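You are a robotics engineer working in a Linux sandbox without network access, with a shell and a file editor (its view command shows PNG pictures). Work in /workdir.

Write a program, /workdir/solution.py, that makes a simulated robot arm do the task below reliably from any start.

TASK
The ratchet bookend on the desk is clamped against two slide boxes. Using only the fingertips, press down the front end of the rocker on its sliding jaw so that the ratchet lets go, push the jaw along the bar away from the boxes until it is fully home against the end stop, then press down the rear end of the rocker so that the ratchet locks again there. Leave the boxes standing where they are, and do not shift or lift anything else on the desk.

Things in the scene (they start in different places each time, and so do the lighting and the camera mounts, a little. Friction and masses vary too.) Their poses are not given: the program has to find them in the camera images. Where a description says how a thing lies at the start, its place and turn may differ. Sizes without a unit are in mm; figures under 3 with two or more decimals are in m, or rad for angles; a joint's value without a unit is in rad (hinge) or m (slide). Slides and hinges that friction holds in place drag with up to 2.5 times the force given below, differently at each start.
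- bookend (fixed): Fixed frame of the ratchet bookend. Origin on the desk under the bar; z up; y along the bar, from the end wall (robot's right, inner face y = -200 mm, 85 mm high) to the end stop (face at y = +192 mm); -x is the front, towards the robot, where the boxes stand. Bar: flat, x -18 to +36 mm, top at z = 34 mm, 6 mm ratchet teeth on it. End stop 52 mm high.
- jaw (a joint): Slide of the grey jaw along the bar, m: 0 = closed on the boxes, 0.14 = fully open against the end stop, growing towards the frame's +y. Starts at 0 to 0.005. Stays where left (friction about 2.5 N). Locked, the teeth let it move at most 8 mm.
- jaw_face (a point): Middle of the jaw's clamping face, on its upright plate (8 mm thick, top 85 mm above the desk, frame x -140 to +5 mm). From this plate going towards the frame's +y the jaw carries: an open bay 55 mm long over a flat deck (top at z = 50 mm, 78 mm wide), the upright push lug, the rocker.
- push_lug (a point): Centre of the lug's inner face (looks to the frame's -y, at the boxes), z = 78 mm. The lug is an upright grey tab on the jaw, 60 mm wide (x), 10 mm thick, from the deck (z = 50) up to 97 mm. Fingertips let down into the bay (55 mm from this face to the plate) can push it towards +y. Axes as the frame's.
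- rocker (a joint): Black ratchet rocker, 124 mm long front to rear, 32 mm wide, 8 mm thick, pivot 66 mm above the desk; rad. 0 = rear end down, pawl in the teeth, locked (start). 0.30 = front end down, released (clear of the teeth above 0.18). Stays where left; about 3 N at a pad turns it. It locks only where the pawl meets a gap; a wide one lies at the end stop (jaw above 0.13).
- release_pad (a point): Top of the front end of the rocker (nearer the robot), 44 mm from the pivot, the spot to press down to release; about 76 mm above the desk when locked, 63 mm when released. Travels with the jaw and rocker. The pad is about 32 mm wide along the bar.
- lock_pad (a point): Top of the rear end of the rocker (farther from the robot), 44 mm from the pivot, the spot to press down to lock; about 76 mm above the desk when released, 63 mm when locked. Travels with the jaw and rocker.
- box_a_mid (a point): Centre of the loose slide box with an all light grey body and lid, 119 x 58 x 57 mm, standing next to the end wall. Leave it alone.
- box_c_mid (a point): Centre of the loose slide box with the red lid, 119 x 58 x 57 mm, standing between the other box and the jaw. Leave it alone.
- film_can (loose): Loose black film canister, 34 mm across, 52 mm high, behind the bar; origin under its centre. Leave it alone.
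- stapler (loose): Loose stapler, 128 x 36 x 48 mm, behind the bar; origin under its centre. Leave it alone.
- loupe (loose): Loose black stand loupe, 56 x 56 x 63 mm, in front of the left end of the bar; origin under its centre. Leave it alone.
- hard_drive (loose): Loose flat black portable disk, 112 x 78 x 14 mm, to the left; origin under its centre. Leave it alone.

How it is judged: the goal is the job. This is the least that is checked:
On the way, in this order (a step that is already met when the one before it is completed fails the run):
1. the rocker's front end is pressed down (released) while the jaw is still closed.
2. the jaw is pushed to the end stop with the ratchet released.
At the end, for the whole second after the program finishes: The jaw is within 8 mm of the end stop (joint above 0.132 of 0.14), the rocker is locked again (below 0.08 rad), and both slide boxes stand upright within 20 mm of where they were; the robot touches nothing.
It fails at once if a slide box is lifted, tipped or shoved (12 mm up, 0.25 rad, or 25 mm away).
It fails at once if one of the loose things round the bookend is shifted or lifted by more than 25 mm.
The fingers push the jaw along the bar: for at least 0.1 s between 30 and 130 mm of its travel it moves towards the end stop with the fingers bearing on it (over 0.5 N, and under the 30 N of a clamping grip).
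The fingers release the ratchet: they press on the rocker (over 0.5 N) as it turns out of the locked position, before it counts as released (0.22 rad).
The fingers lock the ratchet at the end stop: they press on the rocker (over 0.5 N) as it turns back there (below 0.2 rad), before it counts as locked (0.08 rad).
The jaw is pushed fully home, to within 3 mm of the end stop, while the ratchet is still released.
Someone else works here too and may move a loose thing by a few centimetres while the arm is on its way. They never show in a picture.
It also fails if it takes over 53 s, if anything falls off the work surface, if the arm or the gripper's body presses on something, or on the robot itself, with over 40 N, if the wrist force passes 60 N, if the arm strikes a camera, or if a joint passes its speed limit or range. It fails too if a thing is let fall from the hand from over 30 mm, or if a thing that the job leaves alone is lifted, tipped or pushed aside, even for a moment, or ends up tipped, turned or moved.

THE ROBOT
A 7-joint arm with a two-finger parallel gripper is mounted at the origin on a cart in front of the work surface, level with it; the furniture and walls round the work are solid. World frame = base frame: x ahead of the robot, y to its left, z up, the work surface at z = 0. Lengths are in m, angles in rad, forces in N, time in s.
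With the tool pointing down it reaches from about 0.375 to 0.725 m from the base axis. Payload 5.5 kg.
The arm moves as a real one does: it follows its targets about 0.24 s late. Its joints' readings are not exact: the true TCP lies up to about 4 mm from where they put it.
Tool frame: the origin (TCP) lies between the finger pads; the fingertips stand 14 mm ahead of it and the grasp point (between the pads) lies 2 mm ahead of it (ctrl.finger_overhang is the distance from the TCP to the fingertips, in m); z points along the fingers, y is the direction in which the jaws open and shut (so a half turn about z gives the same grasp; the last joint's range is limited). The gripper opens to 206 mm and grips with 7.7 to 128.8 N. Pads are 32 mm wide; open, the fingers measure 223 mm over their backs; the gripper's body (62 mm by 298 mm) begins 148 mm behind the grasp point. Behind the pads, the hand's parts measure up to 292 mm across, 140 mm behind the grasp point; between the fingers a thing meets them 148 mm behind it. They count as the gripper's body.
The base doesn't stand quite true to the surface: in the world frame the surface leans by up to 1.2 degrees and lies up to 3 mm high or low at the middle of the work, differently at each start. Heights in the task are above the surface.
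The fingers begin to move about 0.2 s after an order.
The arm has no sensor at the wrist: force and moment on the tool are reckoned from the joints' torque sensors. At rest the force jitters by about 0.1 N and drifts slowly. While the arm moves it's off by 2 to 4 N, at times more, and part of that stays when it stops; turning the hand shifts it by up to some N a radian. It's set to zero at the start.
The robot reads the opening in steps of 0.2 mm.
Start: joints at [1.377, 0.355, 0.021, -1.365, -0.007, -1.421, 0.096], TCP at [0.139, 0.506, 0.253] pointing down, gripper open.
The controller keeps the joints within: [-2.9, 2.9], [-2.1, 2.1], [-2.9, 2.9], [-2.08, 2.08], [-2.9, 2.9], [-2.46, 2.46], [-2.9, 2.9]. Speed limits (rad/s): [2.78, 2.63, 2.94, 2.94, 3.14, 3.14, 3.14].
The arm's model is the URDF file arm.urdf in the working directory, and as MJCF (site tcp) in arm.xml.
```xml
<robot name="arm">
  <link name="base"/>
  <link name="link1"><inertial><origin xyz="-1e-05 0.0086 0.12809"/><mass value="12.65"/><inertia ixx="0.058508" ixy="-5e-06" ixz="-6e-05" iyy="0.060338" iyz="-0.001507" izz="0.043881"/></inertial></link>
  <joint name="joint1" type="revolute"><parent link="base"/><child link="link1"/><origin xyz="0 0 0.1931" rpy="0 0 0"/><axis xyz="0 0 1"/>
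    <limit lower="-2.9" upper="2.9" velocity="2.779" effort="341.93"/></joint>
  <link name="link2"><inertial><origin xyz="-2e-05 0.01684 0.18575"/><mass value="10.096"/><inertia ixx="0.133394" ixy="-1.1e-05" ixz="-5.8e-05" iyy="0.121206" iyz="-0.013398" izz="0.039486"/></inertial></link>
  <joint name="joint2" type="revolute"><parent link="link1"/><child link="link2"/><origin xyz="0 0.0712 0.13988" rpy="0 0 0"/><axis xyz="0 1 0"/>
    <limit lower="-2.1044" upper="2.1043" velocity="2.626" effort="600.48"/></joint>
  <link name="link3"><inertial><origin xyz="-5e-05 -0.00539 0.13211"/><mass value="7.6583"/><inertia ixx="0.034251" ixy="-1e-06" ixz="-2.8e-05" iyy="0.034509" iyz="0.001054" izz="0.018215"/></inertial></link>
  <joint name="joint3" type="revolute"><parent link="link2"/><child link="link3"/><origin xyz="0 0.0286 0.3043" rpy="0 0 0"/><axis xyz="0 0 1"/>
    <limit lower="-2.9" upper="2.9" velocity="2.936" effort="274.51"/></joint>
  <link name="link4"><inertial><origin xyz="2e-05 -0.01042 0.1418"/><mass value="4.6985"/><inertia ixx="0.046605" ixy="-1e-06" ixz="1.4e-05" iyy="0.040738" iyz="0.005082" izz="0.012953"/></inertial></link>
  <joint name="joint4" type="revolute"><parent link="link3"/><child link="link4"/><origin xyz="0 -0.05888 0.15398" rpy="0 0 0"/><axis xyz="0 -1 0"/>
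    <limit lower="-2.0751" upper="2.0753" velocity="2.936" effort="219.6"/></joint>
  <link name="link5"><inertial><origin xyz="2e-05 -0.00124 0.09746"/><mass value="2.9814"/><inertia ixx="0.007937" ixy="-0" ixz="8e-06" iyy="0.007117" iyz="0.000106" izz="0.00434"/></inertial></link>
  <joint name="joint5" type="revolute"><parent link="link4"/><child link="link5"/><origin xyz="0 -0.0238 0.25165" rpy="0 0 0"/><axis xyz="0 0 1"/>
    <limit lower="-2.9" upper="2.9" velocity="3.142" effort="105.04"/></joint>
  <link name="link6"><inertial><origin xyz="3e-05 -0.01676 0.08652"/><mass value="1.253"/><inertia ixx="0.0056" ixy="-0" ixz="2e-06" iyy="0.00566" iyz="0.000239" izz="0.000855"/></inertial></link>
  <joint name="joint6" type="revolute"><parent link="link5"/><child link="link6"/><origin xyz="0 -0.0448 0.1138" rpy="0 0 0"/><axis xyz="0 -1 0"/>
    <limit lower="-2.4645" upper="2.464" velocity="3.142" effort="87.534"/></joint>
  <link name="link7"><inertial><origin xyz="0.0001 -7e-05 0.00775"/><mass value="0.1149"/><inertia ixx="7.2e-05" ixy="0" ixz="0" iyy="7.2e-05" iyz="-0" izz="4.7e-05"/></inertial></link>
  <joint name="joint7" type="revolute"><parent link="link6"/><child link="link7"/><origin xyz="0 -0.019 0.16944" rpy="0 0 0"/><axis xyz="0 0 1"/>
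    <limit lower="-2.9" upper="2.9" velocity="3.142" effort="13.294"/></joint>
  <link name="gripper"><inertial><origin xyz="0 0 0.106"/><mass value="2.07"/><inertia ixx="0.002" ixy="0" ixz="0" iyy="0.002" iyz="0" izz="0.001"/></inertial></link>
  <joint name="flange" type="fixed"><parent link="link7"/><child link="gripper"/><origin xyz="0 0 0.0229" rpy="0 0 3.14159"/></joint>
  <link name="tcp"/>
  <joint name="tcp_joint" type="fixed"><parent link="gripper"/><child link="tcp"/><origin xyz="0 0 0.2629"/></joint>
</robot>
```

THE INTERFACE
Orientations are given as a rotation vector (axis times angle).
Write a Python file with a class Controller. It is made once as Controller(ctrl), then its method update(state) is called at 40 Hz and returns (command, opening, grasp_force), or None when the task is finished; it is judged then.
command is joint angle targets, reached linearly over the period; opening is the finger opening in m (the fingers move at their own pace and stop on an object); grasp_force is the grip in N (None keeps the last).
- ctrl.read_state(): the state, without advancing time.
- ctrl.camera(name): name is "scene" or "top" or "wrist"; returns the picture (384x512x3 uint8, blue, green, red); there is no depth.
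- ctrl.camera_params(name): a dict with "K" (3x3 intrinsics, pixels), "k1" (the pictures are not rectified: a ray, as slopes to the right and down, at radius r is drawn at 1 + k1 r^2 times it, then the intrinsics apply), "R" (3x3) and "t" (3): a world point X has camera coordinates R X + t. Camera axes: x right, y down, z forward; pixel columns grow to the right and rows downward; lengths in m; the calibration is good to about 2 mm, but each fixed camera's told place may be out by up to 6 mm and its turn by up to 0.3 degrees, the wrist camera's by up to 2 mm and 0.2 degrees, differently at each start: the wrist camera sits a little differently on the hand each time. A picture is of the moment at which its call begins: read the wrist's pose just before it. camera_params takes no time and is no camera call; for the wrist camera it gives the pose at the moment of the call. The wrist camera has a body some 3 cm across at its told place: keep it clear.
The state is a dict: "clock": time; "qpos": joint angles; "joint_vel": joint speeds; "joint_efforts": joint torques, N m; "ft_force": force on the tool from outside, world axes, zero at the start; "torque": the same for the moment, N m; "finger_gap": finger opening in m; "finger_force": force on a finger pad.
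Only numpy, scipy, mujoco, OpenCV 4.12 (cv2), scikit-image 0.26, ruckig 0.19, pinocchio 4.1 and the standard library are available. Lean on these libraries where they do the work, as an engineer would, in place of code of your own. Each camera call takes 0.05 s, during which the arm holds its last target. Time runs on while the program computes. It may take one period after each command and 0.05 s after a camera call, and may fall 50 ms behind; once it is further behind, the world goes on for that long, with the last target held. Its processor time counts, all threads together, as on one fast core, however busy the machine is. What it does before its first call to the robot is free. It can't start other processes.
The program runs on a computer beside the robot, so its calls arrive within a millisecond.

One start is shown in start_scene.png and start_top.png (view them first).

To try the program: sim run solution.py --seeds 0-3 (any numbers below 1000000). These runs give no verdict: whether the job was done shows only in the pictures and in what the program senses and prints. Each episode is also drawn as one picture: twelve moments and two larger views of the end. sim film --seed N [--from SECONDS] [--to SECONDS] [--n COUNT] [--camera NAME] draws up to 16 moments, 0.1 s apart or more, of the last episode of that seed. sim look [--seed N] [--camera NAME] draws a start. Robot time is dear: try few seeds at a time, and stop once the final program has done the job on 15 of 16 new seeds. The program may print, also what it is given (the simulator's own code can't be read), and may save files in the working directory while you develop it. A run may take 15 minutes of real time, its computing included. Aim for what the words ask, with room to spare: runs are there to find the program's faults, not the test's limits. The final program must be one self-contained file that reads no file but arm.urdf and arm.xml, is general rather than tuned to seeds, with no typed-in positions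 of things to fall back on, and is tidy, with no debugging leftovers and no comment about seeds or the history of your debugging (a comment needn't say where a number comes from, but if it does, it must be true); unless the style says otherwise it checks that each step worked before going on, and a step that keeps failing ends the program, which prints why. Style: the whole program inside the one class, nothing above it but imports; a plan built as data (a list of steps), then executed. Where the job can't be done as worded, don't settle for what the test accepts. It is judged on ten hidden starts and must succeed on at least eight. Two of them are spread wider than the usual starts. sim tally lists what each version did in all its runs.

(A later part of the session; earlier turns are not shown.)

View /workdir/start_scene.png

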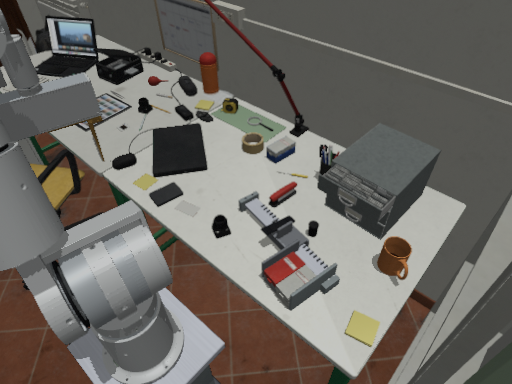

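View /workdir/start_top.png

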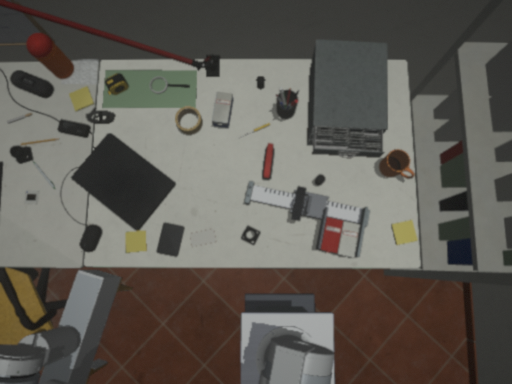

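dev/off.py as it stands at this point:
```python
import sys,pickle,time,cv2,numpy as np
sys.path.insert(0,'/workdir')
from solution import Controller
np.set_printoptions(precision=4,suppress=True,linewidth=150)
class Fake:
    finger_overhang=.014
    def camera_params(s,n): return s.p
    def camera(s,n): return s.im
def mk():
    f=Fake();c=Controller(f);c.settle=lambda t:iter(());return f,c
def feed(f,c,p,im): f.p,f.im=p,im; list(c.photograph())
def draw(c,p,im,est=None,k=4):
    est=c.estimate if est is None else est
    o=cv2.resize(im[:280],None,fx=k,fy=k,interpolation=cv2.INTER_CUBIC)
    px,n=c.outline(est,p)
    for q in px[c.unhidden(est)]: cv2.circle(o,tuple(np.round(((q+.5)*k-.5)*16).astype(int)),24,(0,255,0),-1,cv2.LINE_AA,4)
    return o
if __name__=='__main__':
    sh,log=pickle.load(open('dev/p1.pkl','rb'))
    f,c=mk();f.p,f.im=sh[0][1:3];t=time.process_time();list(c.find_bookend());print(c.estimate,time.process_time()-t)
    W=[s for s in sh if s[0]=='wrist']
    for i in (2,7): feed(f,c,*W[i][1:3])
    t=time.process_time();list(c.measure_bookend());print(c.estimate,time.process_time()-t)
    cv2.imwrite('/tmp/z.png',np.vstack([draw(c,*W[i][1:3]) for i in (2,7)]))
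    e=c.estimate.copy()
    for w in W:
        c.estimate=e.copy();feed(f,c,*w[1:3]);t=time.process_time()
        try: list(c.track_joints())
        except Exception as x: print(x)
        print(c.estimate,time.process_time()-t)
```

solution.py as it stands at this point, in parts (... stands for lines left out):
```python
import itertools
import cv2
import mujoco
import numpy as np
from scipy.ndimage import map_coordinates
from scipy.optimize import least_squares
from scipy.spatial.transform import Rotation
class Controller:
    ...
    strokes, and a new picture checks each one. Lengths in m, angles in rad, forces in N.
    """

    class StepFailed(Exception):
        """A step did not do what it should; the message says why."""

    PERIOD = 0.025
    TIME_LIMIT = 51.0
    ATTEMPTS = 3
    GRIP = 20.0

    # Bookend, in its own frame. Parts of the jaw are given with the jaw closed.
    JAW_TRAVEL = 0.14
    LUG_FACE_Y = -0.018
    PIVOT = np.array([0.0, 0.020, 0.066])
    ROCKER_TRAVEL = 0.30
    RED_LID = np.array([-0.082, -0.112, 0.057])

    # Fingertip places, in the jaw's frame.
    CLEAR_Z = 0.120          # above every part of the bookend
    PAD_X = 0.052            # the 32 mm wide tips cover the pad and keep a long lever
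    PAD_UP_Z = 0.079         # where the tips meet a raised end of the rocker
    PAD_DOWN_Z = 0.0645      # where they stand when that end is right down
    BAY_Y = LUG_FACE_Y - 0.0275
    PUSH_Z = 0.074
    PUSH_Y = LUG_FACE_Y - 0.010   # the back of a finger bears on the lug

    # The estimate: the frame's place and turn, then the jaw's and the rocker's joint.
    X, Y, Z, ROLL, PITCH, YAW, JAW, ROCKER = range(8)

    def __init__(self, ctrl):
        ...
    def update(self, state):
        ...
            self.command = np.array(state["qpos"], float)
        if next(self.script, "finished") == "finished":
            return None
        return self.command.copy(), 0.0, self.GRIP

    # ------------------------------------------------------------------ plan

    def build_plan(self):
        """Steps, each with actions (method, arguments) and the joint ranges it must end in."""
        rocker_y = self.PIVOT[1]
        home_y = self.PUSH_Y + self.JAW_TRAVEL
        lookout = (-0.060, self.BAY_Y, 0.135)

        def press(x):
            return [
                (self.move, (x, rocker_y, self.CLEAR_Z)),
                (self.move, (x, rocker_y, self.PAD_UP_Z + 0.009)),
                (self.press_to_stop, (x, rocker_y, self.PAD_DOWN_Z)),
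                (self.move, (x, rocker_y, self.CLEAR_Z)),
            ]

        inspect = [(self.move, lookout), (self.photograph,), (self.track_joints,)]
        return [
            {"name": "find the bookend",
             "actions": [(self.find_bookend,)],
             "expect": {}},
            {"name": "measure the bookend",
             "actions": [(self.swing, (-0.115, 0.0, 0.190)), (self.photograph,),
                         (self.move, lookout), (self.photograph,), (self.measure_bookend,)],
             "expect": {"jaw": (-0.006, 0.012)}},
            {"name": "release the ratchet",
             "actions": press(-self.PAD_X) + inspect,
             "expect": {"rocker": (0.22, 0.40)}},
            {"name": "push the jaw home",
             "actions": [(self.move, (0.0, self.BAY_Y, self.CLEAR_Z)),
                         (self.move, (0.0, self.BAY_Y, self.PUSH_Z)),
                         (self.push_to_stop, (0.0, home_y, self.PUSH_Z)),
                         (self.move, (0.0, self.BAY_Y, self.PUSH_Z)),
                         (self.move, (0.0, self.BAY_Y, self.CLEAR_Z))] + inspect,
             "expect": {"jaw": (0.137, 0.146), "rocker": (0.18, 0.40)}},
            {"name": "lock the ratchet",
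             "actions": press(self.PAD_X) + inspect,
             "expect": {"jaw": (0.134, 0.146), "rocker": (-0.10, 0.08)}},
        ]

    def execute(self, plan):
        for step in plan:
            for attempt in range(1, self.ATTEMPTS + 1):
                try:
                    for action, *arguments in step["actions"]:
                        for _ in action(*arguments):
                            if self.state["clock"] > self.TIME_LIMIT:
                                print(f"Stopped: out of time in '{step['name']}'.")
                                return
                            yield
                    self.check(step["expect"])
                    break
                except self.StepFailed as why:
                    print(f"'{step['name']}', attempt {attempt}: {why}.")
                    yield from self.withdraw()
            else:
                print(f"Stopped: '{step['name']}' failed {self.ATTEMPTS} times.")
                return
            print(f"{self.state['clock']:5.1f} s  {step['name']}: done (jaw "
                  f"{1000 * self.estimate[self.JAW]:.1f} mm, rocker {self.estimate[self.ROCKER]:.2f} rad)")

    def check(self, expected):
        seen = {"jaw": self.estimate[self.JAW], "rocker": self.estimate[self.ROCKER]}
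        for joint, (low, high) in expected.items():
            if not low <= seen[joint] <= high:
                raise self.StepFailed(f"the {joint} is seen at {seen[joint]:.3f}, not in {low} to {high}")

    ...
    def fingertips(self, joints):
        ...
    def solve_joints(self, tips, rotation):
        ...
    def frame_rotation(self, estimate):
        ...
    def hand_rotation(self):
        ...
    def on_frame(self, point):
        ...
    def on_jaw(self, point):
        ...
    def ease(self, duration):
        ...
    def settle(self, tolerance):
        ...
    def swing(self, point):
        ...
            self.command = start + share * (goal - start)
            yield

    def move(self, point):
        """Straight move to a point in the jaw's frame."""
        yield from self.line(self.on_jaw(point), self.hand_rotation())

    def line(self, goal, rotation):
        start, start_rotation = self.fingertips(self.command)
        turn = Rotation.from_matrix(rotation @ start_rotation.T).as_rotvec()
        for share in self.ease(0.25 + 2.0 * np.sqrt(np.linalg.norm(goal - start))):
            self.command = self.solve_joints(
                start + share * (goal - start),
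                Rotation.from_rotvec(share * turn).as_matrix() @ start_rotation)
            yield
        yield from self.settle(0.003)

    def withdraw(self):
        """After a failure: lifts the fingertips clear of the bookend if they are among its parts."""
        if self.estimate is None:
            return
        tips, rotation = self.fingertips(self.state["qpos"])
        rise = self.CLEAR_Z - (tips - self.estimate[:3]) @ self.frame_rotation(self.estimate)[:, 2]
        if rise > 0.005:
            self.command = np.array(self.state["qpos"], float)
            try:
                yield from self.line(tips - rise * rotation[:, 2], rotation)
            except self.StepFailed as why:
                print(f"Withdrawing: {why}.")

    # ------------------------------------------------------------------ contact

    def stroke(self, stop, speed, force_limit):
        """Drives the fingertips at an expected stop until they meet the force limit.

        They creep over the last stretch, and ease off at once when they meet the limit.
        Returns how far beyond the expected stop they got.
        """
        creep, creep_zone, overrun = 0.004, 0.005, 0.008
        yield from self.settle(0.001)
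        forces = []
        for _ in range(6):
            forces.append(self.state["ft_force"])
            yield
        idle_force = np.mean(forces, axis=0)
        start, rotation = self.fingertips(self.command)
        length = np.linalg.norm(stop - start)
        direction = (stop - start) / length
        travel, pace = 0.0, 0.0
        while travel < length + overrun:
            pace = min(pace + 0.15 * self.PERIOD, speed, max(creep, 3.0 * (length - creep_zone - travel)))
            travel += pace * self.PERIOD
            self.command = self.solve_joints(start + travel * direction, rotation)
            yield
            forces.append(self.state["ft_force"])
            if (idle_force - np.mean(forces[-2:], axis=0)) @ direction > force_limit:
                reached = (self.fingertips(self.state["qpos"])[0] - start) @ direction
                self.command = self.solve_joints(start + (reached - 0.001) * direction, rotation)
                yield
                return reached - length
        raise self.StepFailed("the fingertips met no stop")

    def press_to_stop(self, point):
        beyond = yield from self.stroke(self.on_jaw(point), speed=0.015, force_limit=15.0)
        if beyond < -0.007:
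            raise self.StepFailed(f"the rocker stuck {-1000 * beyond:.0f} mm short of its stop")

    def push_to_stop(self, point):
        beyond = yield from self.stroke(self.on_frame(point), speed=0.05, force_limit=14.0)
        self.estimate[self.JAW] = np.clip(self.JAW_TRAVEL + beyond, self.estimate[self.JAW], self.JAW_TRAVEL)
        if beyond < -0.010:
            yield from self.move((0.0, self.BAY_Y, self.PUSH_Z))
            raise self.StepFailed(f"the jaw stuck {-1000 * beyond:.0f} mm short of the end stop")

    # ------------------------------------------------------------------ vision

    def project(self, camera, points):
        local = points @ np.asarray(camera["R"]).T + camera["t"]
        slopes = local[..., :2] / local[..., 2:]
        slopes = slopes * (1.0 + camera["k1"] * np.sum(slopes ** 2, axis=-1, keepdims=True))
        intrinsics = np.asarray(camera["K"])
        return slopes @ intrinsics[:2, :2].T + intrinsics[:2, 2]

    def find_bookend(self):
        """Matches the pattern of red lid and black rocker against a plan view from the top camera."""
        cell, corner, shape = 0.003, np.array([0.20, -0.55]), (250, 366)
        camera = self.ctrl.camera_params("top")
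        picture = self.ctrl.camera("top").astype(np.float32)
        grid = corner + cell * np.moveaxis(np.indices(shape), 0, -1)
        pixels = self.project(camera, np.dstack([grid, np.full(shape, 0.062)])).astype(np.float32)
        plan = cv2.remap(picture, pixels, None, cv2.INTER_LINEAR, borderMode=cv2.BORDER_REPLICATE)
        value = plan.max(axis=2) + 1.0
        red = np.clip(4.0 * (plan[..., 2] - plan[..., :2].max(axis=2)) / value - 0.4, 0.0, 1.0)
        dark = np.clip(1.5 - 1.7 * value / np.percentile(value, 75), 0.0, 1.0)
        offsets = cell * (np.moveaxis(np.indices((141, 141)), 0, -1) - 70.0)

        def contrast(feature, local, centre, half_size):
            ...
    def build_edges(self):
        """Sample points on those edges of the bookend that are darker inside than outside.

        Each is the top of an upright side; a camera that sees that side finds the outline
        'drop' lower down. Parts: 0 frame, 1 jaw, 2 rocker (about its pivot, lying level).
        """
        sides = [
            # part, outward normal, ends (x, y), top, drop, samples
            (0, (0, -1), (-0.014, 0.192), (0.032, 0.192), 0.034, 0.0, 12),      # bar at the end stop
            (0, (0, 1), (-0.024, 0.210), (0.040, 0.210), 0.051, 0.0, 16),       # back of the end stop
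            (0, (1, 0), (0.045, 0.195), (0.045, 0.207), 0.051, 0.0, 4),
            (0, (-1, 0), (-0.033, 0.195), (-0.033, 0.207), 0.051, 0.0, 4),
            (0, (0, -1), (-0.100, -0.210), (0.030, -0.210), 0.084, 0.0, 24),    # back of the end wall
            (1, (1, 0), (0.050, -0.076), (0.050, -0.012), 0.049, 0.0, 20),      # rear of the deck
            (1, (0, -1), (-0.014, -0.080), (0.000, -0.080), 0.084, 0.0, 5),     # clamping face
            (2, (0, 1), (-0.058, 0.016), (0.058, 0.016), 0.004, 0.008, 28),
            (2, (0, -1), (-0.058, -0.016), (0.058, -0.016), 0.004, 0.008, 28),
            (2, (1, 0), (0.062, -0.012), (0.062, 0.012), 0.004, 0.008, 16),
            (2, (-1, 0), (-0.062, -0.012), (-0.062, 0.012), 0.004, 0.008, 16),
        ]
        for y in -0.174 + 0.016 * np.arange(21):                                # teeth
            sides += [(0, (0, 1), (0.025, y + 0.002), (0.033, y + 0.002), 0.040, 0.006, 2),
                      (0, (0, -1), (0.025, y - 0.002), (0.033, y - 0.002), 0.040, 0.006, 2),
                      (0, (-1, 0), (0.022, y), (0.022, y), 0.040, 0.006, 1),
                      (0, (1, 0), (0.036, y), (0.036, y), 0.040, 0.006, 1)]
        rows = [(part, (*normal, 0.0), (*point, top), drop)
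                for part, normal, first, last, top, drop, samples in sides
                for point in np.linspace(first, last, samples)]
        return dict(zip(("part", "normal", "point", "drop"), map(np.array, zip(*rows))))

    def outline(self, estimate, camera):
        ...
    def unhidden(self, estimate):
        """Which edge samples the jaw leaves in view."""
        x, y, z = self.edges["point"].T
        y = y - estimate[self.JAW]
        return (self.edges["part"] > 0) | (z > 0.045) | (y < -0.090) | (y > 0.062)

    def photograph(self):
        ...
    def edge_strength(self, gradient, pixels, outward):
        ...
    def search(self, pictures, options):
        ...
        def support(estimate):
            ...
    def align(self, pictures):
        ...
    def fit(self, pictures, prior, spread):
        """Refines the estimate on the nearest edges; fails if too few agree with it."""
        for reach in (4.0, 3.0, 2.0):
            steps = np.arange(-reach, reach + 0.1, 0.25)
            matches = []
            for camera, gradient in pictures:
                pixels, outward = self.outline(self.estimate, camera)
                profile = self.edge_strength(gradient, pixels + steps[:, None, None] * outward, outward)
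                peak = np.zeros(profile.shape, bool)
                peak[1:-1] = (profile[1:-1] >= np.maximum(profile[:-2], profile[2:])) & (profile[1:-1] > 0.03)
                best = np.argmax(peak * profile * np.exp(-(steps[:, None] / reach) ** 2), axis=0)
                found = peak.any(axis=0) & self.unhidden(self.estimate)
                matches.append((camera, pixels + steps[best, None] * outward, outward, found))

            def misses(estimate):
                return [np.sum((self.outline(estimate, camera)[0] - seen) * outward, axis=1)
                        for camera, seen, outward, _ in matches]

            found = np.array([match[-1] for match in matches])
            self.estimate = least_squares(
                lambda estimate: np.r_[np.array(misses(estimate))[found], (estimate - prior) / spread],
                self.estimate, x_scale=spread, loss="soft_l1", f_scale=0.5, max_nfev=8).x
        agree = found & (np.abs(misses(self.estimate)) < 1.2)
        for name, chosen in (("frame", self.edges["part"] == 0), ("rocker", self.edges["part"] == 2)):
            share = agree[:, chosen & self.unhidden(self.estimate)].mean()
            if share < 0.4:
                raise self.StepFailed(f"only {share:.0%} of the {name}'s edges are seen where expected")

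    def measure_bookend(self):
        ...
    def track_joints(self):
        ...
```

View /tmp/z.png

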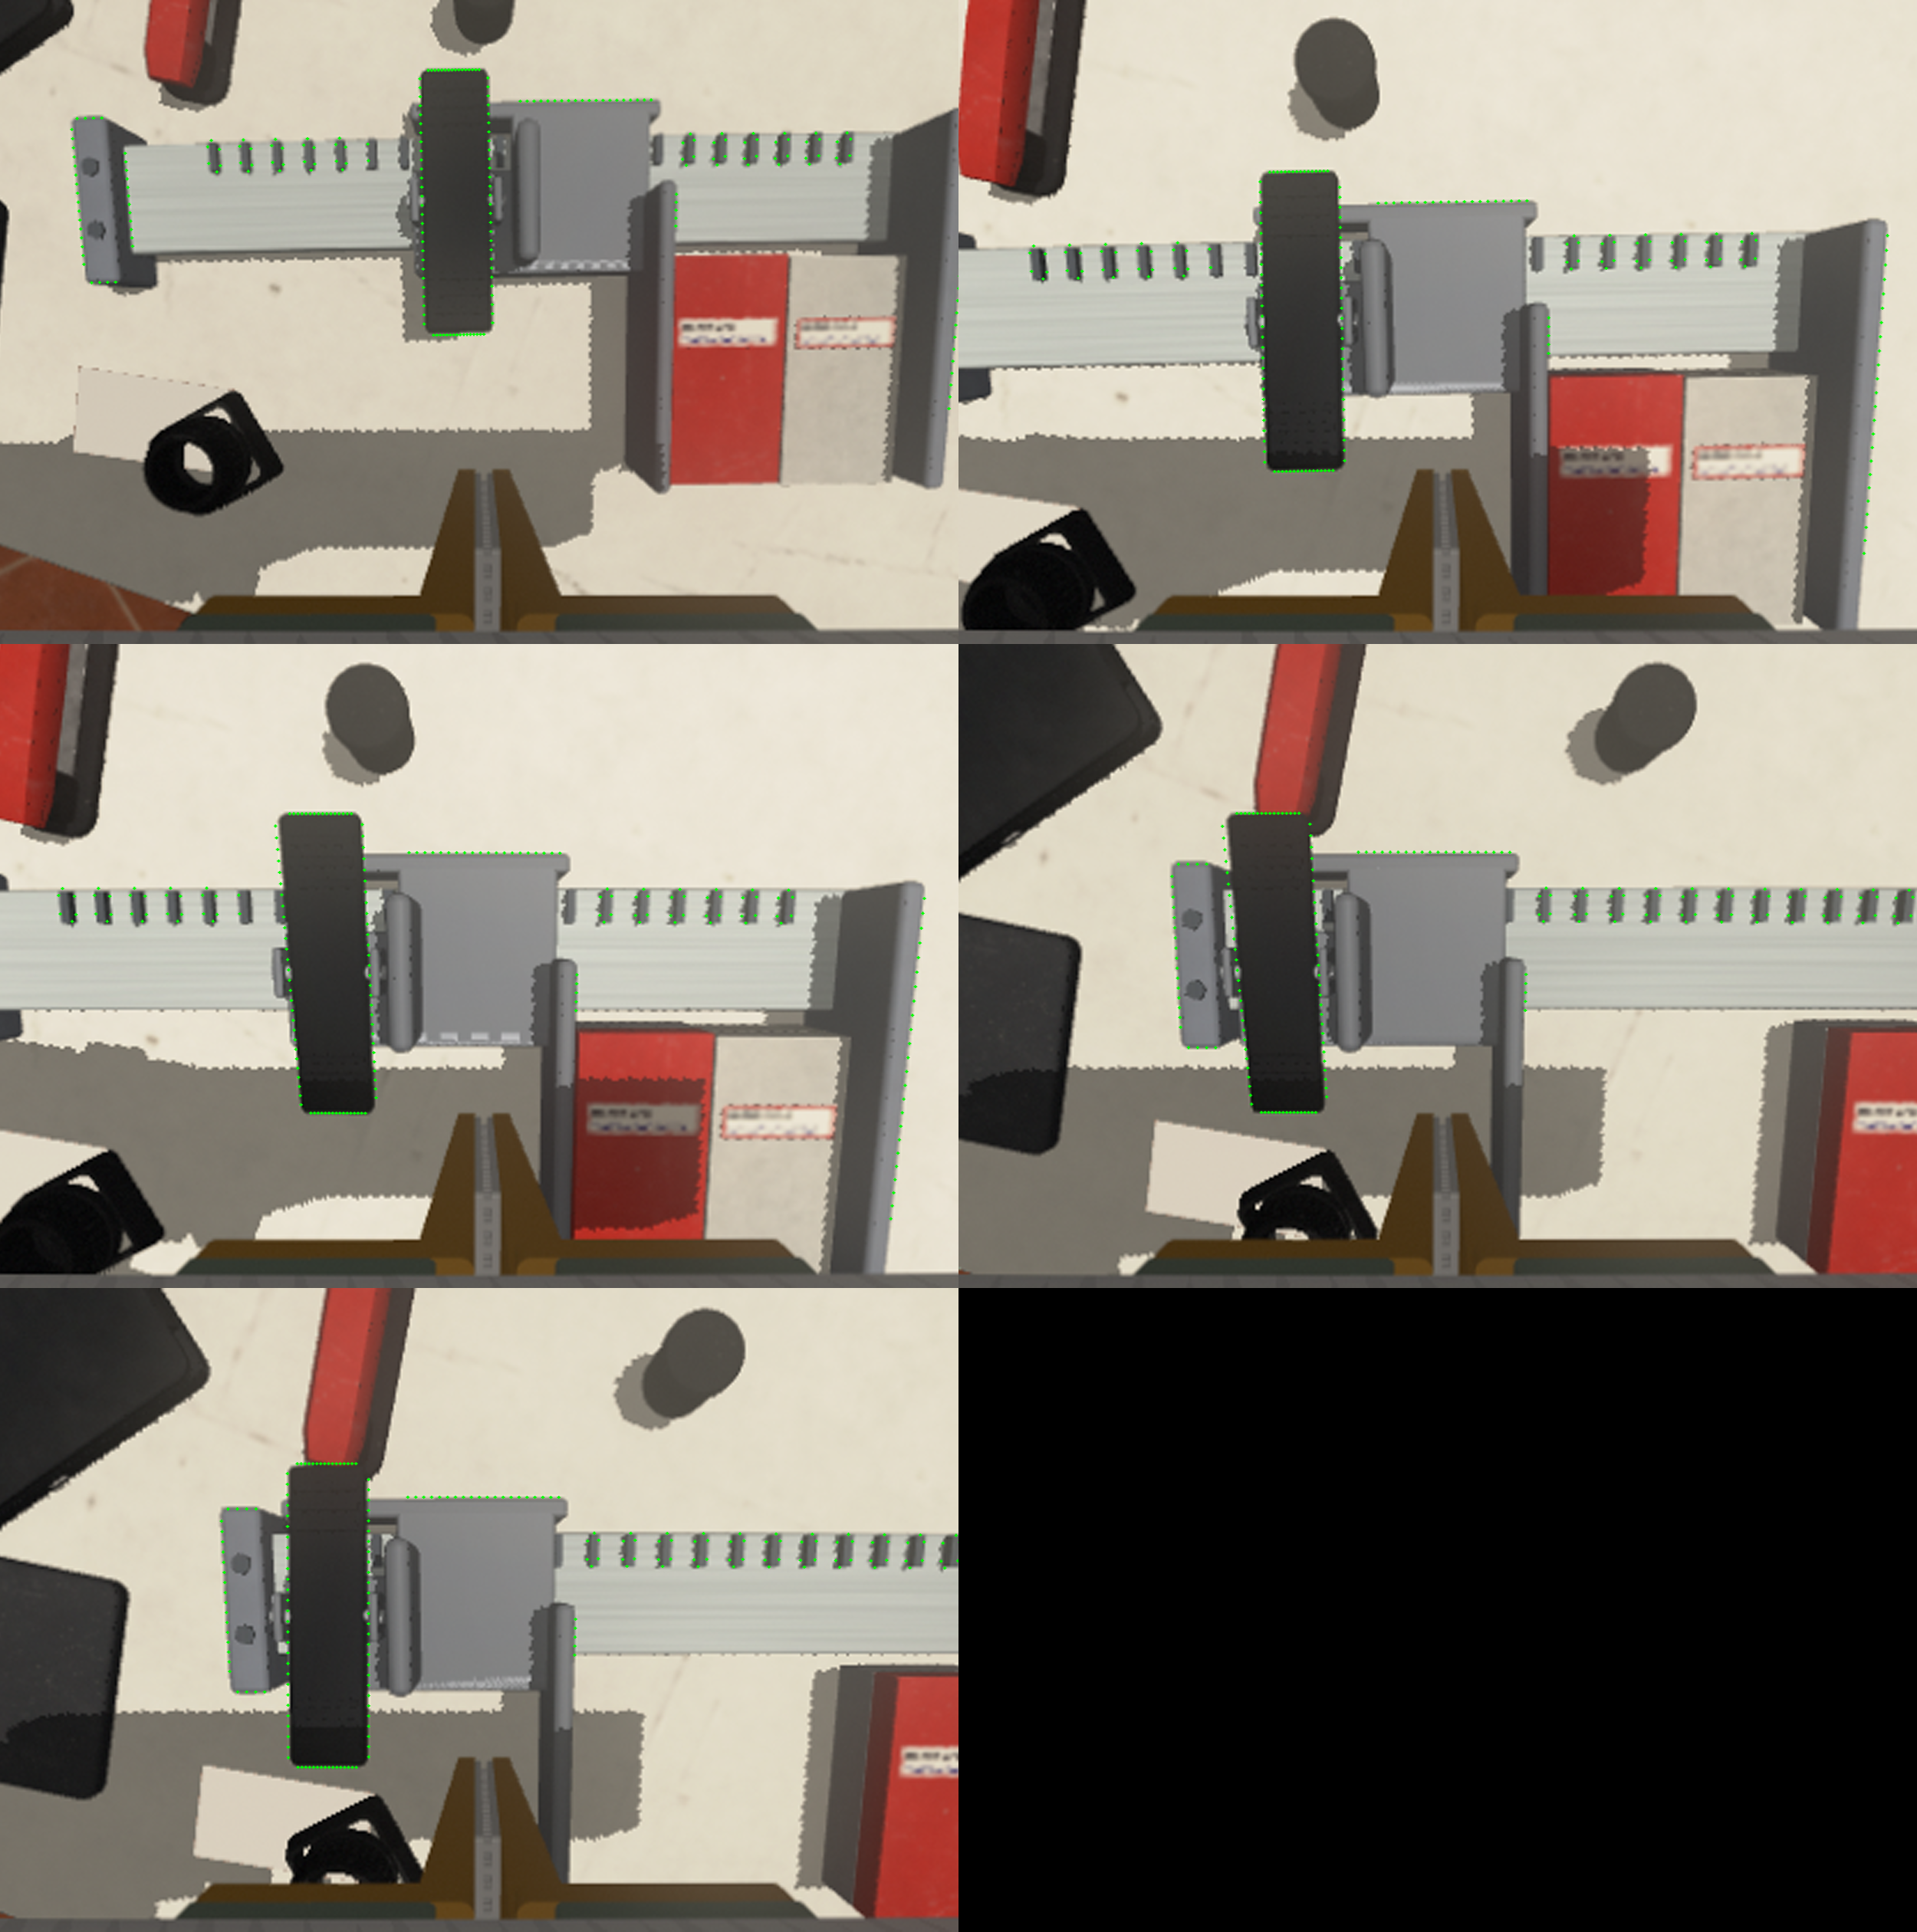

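```bash
cd /workdir; python3 - <<'E'
s=open('solution.py').read()
def rep(a,b):
    global s
    assert a in s,a
    s=s.replace(a,b)
rep("LUG_FACE_Y = -0.018","LUG_FACE_Y = -0.015")
rep("[0.0, 0.020, 0.066]","[0.0, 0.023, 0.066]")
rep("(0.050, -0.076), (0.050, -0.012)","(0.050, -0.073), (0.050, -0.009)")
rep("(-0.014, -0.080), (0.000, -0.080)","(-0.014, -0.077), (0.000, -0.077)")
rep("(y < -0.090) | (y > 0.062)","(y < -0.087) | (y > 0.065)")
rep("    BAY_Y = LUG_FACE_Y - 0.0275\n    PUSH_Z = 0.074","    BAY_Y = LUG_FACE_Y - 0.024\n    PUSH_Z = 0.077")
rep("    GRIP = 20.0\n","""    GRIP = 20.0
    STOP_FORCE = 14.0        # more than the rocker or the jaw ever needs to move
    GUARD_FORCE = 22.0       # the same for the wrist's force, which is far less exact
""")
rep('''"jaw": (-0.006, 0.012)''','''"jaw": (-0.005, 0.010)''')
rep('''"rocker": (0.22, 0.40)''','''"rocker": (0.22, np.inf)''')
rep('''{"jaw": (0.137, 0.146), "rocker": (0.18, 0.40)}''','''{"jaw": (0.137, np.inf), "rocker": (0.18, np.inf)}''')
rep('''{"jaw": (0.134, 0.146), "rocker": (-0.10, 0.08)}''','''{"jaw": (0.134, np.inf), "rocker": (-np.inf, 0.08)}''')
a=s.index("    def build_plan");b=s.index("    def check(")
s=s[:a]+'''    def build_plan(self):
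        """The steps: their actions (method, arguments), the ranges in which the bookend's
        joints must be seen afterwards, and what to do before trying again."""
        rocker_y = self.PIVOT[1]
        lookout = (-0.060, self.BAY_Y, 0.135)
        inspect = [(self.move, lookout), (self.photograph,), (self.track_joints,)]
        regroup = [(self.withdraw,)] + inspect

        def press(x):
            return [(self.move, (x, rocker_y, self.CLEAR_Z)),
                    (self.move, (x, rocker_y, self.PAD_UP_Z + 0.008)),
                    (self.press_to_stop, (x, rocker_y, self.PAD_DOWN_Z)),
                    (self.move, (x, rocker_y, self.CLEAR_Z))]

        push = [(self.move, (0.0, self.BAY_Y, self.CLEAR_Z)),
                (self.move, (0.0, self.BAY_Y, self.PUSH_Z)),
                (self.push_to_stop, (0.0, self.PUSH_Y + self.JAW_TRAVEL, self.PUSH_Z)),
                (self.move, (0.0, self.BAY_Y, self.PUSH_Z)),
                (self.move, (0.0, self.BAY_Y, self.CLEAR_Z))]
        survey = [(self.swing, (-0.105, 0.0, 0.190)), (self.photograph,),
                  (self.move, lookout), (self.photograph,), (self.measure_bookend,)]
        return [
            {"name": "find the bookend", "actions": [(self.find_bookend,)],
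             "expect": {}, "recover": []},
            {"name": "measure the bookend", "actions": survey,
             "expect": {"jaw": (-0.005, 0.010)}, "recover": []},
            {"name": "release the ratchet", "actions": press(-self.PAD_X) + inspect,
             "expect": {"rocker": (0.22, np.inf)}, "recover": regroup},
            {"name": "push the jaw home", "actions": push + inspect,
             "expect": {"jaw": (0.137, np.inf), "rocker": (0.18, np.inf)}, "recover": regroup},
            {"name": "lock the ratchet", "actions": press(self.PAD_X) + inspect,
             "expect": {"jaw": (0.134, np.inf), "rocker": (-np.inf, 0.08)}, "recover": regroup},
        ]

    def execute(self, plan):
        for step in plan:
            for attempt in range(self.ATTEMPTS):
                try:
                    yield from self.perform((step["recover"] if attempt else []) + step["actions"])
                    self.check(step["expect"])
                    break
                except self.StepFailed as why:
                    print(f"'{step['name']}', attempt {attempt + 1}: {why}.")
            else:
                print(f"Stopped: '{step['name']}' keeps failing.")
                yield from self.withdraw()
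                return
            print(f"{self.state['clock']:5.1f} s  {step['name']}: done (jaw "
                  f"{1000 * self.estimate[self.JAW]:.1f} mm, rocker {self.estimate[self.ROCKER]:.2f} rad)")

    def perform(self, actions):
        for action, *arguments in actions:
            for _ in action(*arguments):
                if self.state["clock"] > self.TIME_LIMIT:
                    raise self.StepFailed("out of time")
                yield

'''+s[b:]
rep("TIME_LIMIT = 51.0","TIME_LIMIT = 50.0")
a=s.index("    def move(");b=s.index("    # ------------------------------------------------------------------ vision")
s=s[:a]+'''    def line(self, goal, rotation):
        """Commands a straight move of the fingertips."""
        start, start_rotation = self.fingertips(self.command)
        turn = Rotation.from_matrix(rotation @ start_rotation.T).as_rotvec()
        for share in self.ease(0.25 + 2.0 * np.sqrt(np.linalg.norm(goal - start))):
            self.command = self.solve_joints(
                start + share * (goal - start),
                Rotation.from_rotvec(share * turn).as_matrix() @ start_rotation)
            yield

    def move(self, point):
        """Straight move to a point in the jaw's frame; it halts if the fingers meet anything."""
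        was_free = False
        for _ in itertools.chain(self.line(self.on_jaw(point), self.hand_rotation()), self.settle(0.003)):
            touching = self.tip_force() > 2.0
            if touching and was_free:
                self.command = np.array(self.state["qpos"], float)
                raise self.StepFailed("the fingers met something on the way")
            was_free = not touching
            yield

    def withdraw(self):
        """Lifts the fingertips straight up, if they are among the bookend's parts."""
        if self.estimate is None:
            return
        tips, rotation = self.fingertips(self.state["qpos"])
        rise = self.CLEAR_Z - (tips - self.estimate[:3]) @ self.frame_rotation(self.estimate)[:, 2]
        if rise > 0.005:
            self.command = np.array(self.state["qpos"], float)
            yield from self.line(tips - rise * rotation[:, 2], rotation)
            for _ in range(12):
                yield

    # ------------------------------------------------------------------ contact

    def tip_force(self):
        """Load on the two shut fingers together; the reading is for one."""
        return 2.0 * self.state["finger_force"]

    def stroke(self, stop, speed, acceleration):
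        """Drives the fingertips at an expected stop, creeping over the last stretch.

        Eases off once they bear firmly on something, and returns how far beyond the expected
        stop they are then, or None if they overrun it.
        """
        creep, creep_zone, overrun, give = 0.005, 0.003, 0.008, 0.010
        yield from self.settle(0.0015)
        idle_force = np.array(self.state["ft_force"])
        start, rotation = self.fingertips(self.command)
        length = np.linalg.norm(stop - start)
        direction = (stop - start) / length
        travel, reached, pace, loaded = 0.0, 0.0, 0.0, 0
        while reached < length + overrun and travel < length + overrun + give:
            pace = min(pace + acceleration * self.PERIOD, speed,
                       max(creep, 3.0 * (length - creep_zone - travel)))
            travel += pace * self.PERIOD
            self.command = self.solve_joints(start + travel * direction, rotation)
            yield
            reached = (self.fingertips(self.state["qpos"])[0] - start) @ direction
            firm = (self.tip_force() > self.STOP_FORCE
                    or (idle_force - self.state["ft_force"]) @ direction > self.GUARD_FORCE)
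            loaded = loaded + 1 if firm else 0
            if loaded == 2:
                self.command = self.solve_joints(start + (reached - 0.002) * direction, rotation)
                yield
                return reached - length
        return None

    def press_to_stop(self, point):
        beyond = yield from self.stroke(self.on_jaw(point), speed=0.015, acceleration=0.15)
        if beyond is None:
            raise self.StepFailed("the fingertips did not feel the rocker's stop")
        if beyond < -0.007:
            raise self.StepFailed(f"the rocker stuck {-1000 * beyond:.0f} mm short of its stop")

    def push_to_stop(self, point):
        beyond = yield from self.stroke(self.on_frame(point), speed=0.05, acceleration=0.05)
        felt = self.JAW_TRAVEL + min(beyond or 0.0, 0.0)
        self.estimate[self.JAW] = max(self.estimate[self.JAW], felt)
        if beyond is None or beyond < -0.008:
            yield from self.move((0.0, self.BAY_Y, self.PUSH_Z))
            raise self.StepFailed("the fingertips did not feel the end stop" if beyond is None else
                                  f"the jaw stuck {-1000 * beyond:.0f} mm short of the end stop")

'''+s[b:]
rep('''            if share < 0.4:
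''','''            if share < 0.4:
                self.estimate = prior
''')
open('solution.py','w').write(s)
E
cat solution.py dev/wrap.txt > dev/t.py; sim run dev/t.py --seeds 4-6
```

```bash
cd /workdir; for s in $(seq 100 123); do sim look --seed $s --camera top >/dev/null; done; cat > dev/coarse.py <<'E'
from off import *
import glob,re
st,d=pickle.load(open('dev/p0.pkl','rb'))
import solution,builtins
out=[]
def mx(*a,**k):
    r=builtins.max(*a,**k)
    if len(a)==1 and isinstance(r,tuple): print('score %.2f'%r[0],end=' ')
    return r
solution.max=mx
for i in list(range(8,32)):
    f,c=mk();f.p=d['top'][0];f.im=cv2.imread(f'pics/look_{i}.png');list(c.find_bookend());print(c.estimate[[0,1,5]])
    out.append(draw(c,f.p,f.im,k=2)[230:560,340:820])
cv2.imwrite('/tmp/z.png',np.vstack([np.hstack(out[i:i+4]) for i in range(0,24,4)]))
f,c=mk()
for x in (.42,.45,.48,.68,.72):
  for y in (-.1,0,.25):
    r=[]
    for yaw in (-.6,.6):
      c.command=st['qpos'].copy();c.estimate=np.array([x,y,0,0,0,yaw,0,0])
      for p in ((-.105,0,.19),(-.06,-.039,.135),(-.052,.023,.06),(-.06,.1,.135),(.052,.163,.12)):
        try: c.command=c.solve_joints(c.on_jaw(p),c.hand_rotation());r.append('.')
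        except Exception: r.append('X')
    print(x,y,''.join(r))
E
python3 dev/coarse.py
```

View /tmp/z.png

```text
seed 4: ran (31.28 s, 1.48 s of it while the program computed)
  peaks (forces smoothed over 0.04 s; joint_speed as a share of its limit): {'wrist_N': 20.14, 'joint_speed': 0.35}
  printed:
      0.5 s  find the bookend: done (jaw 2.0 mm, rocker 0.00 rad)
      6.0 s  measure the bookend: done (jaw 3.3 mm, rocker -0.03 rad)
       beyond -2.3
     12.2 s  release the ratchet: done (jaw 3.3 mm, rocker 0.39 rad)
       beyond 2.5
     22.6 s  push the jaw home: done (jaw 140.0 mm, rocker 0.39 rad)
       beyond -0.8
     30.0 s  lock the ratchet: done (jaw 139.8 mm, rocker -0.05 rad)
       est [ 0.5204  0.0226  0.0009 -0.007   0.0072 -0.1553  0.1398 -0.047 ]
seed 5: ran (31.6 s, 1.27 s of it while the program computed)
  peaks (forces smoothed over 0.04 s; joint_speed as a share of its limit): {'wrist_N': 20.19, 'joint_speed': 0.35}
  printed:
      0.7 s  find the bookend: done (jaw 2.0 mm, rocker 0.00 rad)
      5.7 s  measure the bookend: done (jaw 5.0 mm, rocker -0.04 rad)
       beyond -1.7
     12.1 s  release the ratchet: done (jaw 5.0 mm, rocker 0.38 rad)
       beyond 2.8
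     22.9 s  push the jaw home: done (jaw 139.9 mm, rocker 0.39 rad)
       beyond 0.2
     30.3 s  lock the ratchet: done (jaw 139.6 mm, rocker 0.01 rad)
       est [ 0.5613 -0.0053 -0.0044  0.0147  0.0057 -0.3402  0.1396  0.0149]
seed 6: ran (31.86 s, 0.78 s of it while the program computed)
  peaks (forces smoothed over 0.04 s; joint_speed as a share of its limit): {'wrist_N': 20.94, 'joint_speed': 0.38}
  printed:
      0.4 s  find the bookend: done (jaw 2.0 mm, rocker 0.00 rad)
      5.5 s  measure the bookend: done (jaw 1.5 mm, rocker -0.04 rad)
       beyond 0.8
     12.4 s  release the ratchet: done (jaw 1.5 mm, rocker 0.38 rad)
       beyond 2.9
     23.1 s  push the jaw home: done (jaw 139.8 mm, rocker 0.38 rad)
       beyond 1.8
     30.6 s  lock the ratchet: done (jaw 139.7 mm, rocker -0.06 rad)
       est [ 0.5239 -0.0629  0.0025  0.0059  0.0177  0.1788  0.1397 -0.0625]
seed 4 drawn, picture: /workdir/pics/film_6_4.png
seed 5 drawn, picture: /workdir/pics/film_6_5.png
seed 6 drawn, picture: /workdir/pics/film_6_6.png
3 run
```

```text
score 0.63 [0.566  0.125  0.2094]
score 0.69 [0.497 0.011 0.   ]
score 0.66 [ 0.488   0.077  -0.0524]
score 0.72 [ 0.503   0.008  -0.0524]
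score 0.74 [0.503  0.02   0.1047]
score 0.75 [0.554  0.107  0.1571]
score 0.55 [ 0.548  -0.04   -0.0524]
score 0.75 [ 0.488 -0.01   0.   ]
score 0.74 [ 0.461  -0.037  -0.1047]
score 0.76 [ 0.494   0.008  -0.1571]
score 0.71 [0.503  0.026  0.2618]
score 0.57 [ 0.479  -0.052  -0.1571]
score 0.72 [ 0.503  -0.028  -0.1571]
score 0.72 [0.491  0.035  0.0524]
score 0.74 [ 0.521  -0.001   0.1047]
score 0.74 [ 0.485  -0.016  -0.0524]
score 0.70 [ 0.455 -0.025  0.   ]
score 0.64 [ 0.548  -0.007   0.1047]
score 0.71 [0.563 0.047 0.   ]
score 0.74 [0.557  0.155  0.2094]
score 0.73 [ 0.56   -0.037   0.0524]
score 0.67 [0.545  0.071  0.1047]
score 0.65 [ 0.56   -0.025  -0.1047]
score 0.69 [ 0.554  -0.052  -0.1571]
0.42 -0.1 .......XX.
0.42 0 .......XX.
0.42 0.25 ..........
0.45 -0.1 ..........
0.45 0 ..........
0.45 0.25 ..........
0.48 -0.1 ..........
0.48 0 ..........
0.48 0.25 ..........
0.68 -0.1 ....X.....
0.68 0 ....X.....
0.68 0.25 ....X.....
0.72 -0.1 ....X.....
0.72 0 ....X.....
0.72 0.25 ...XX....X
```

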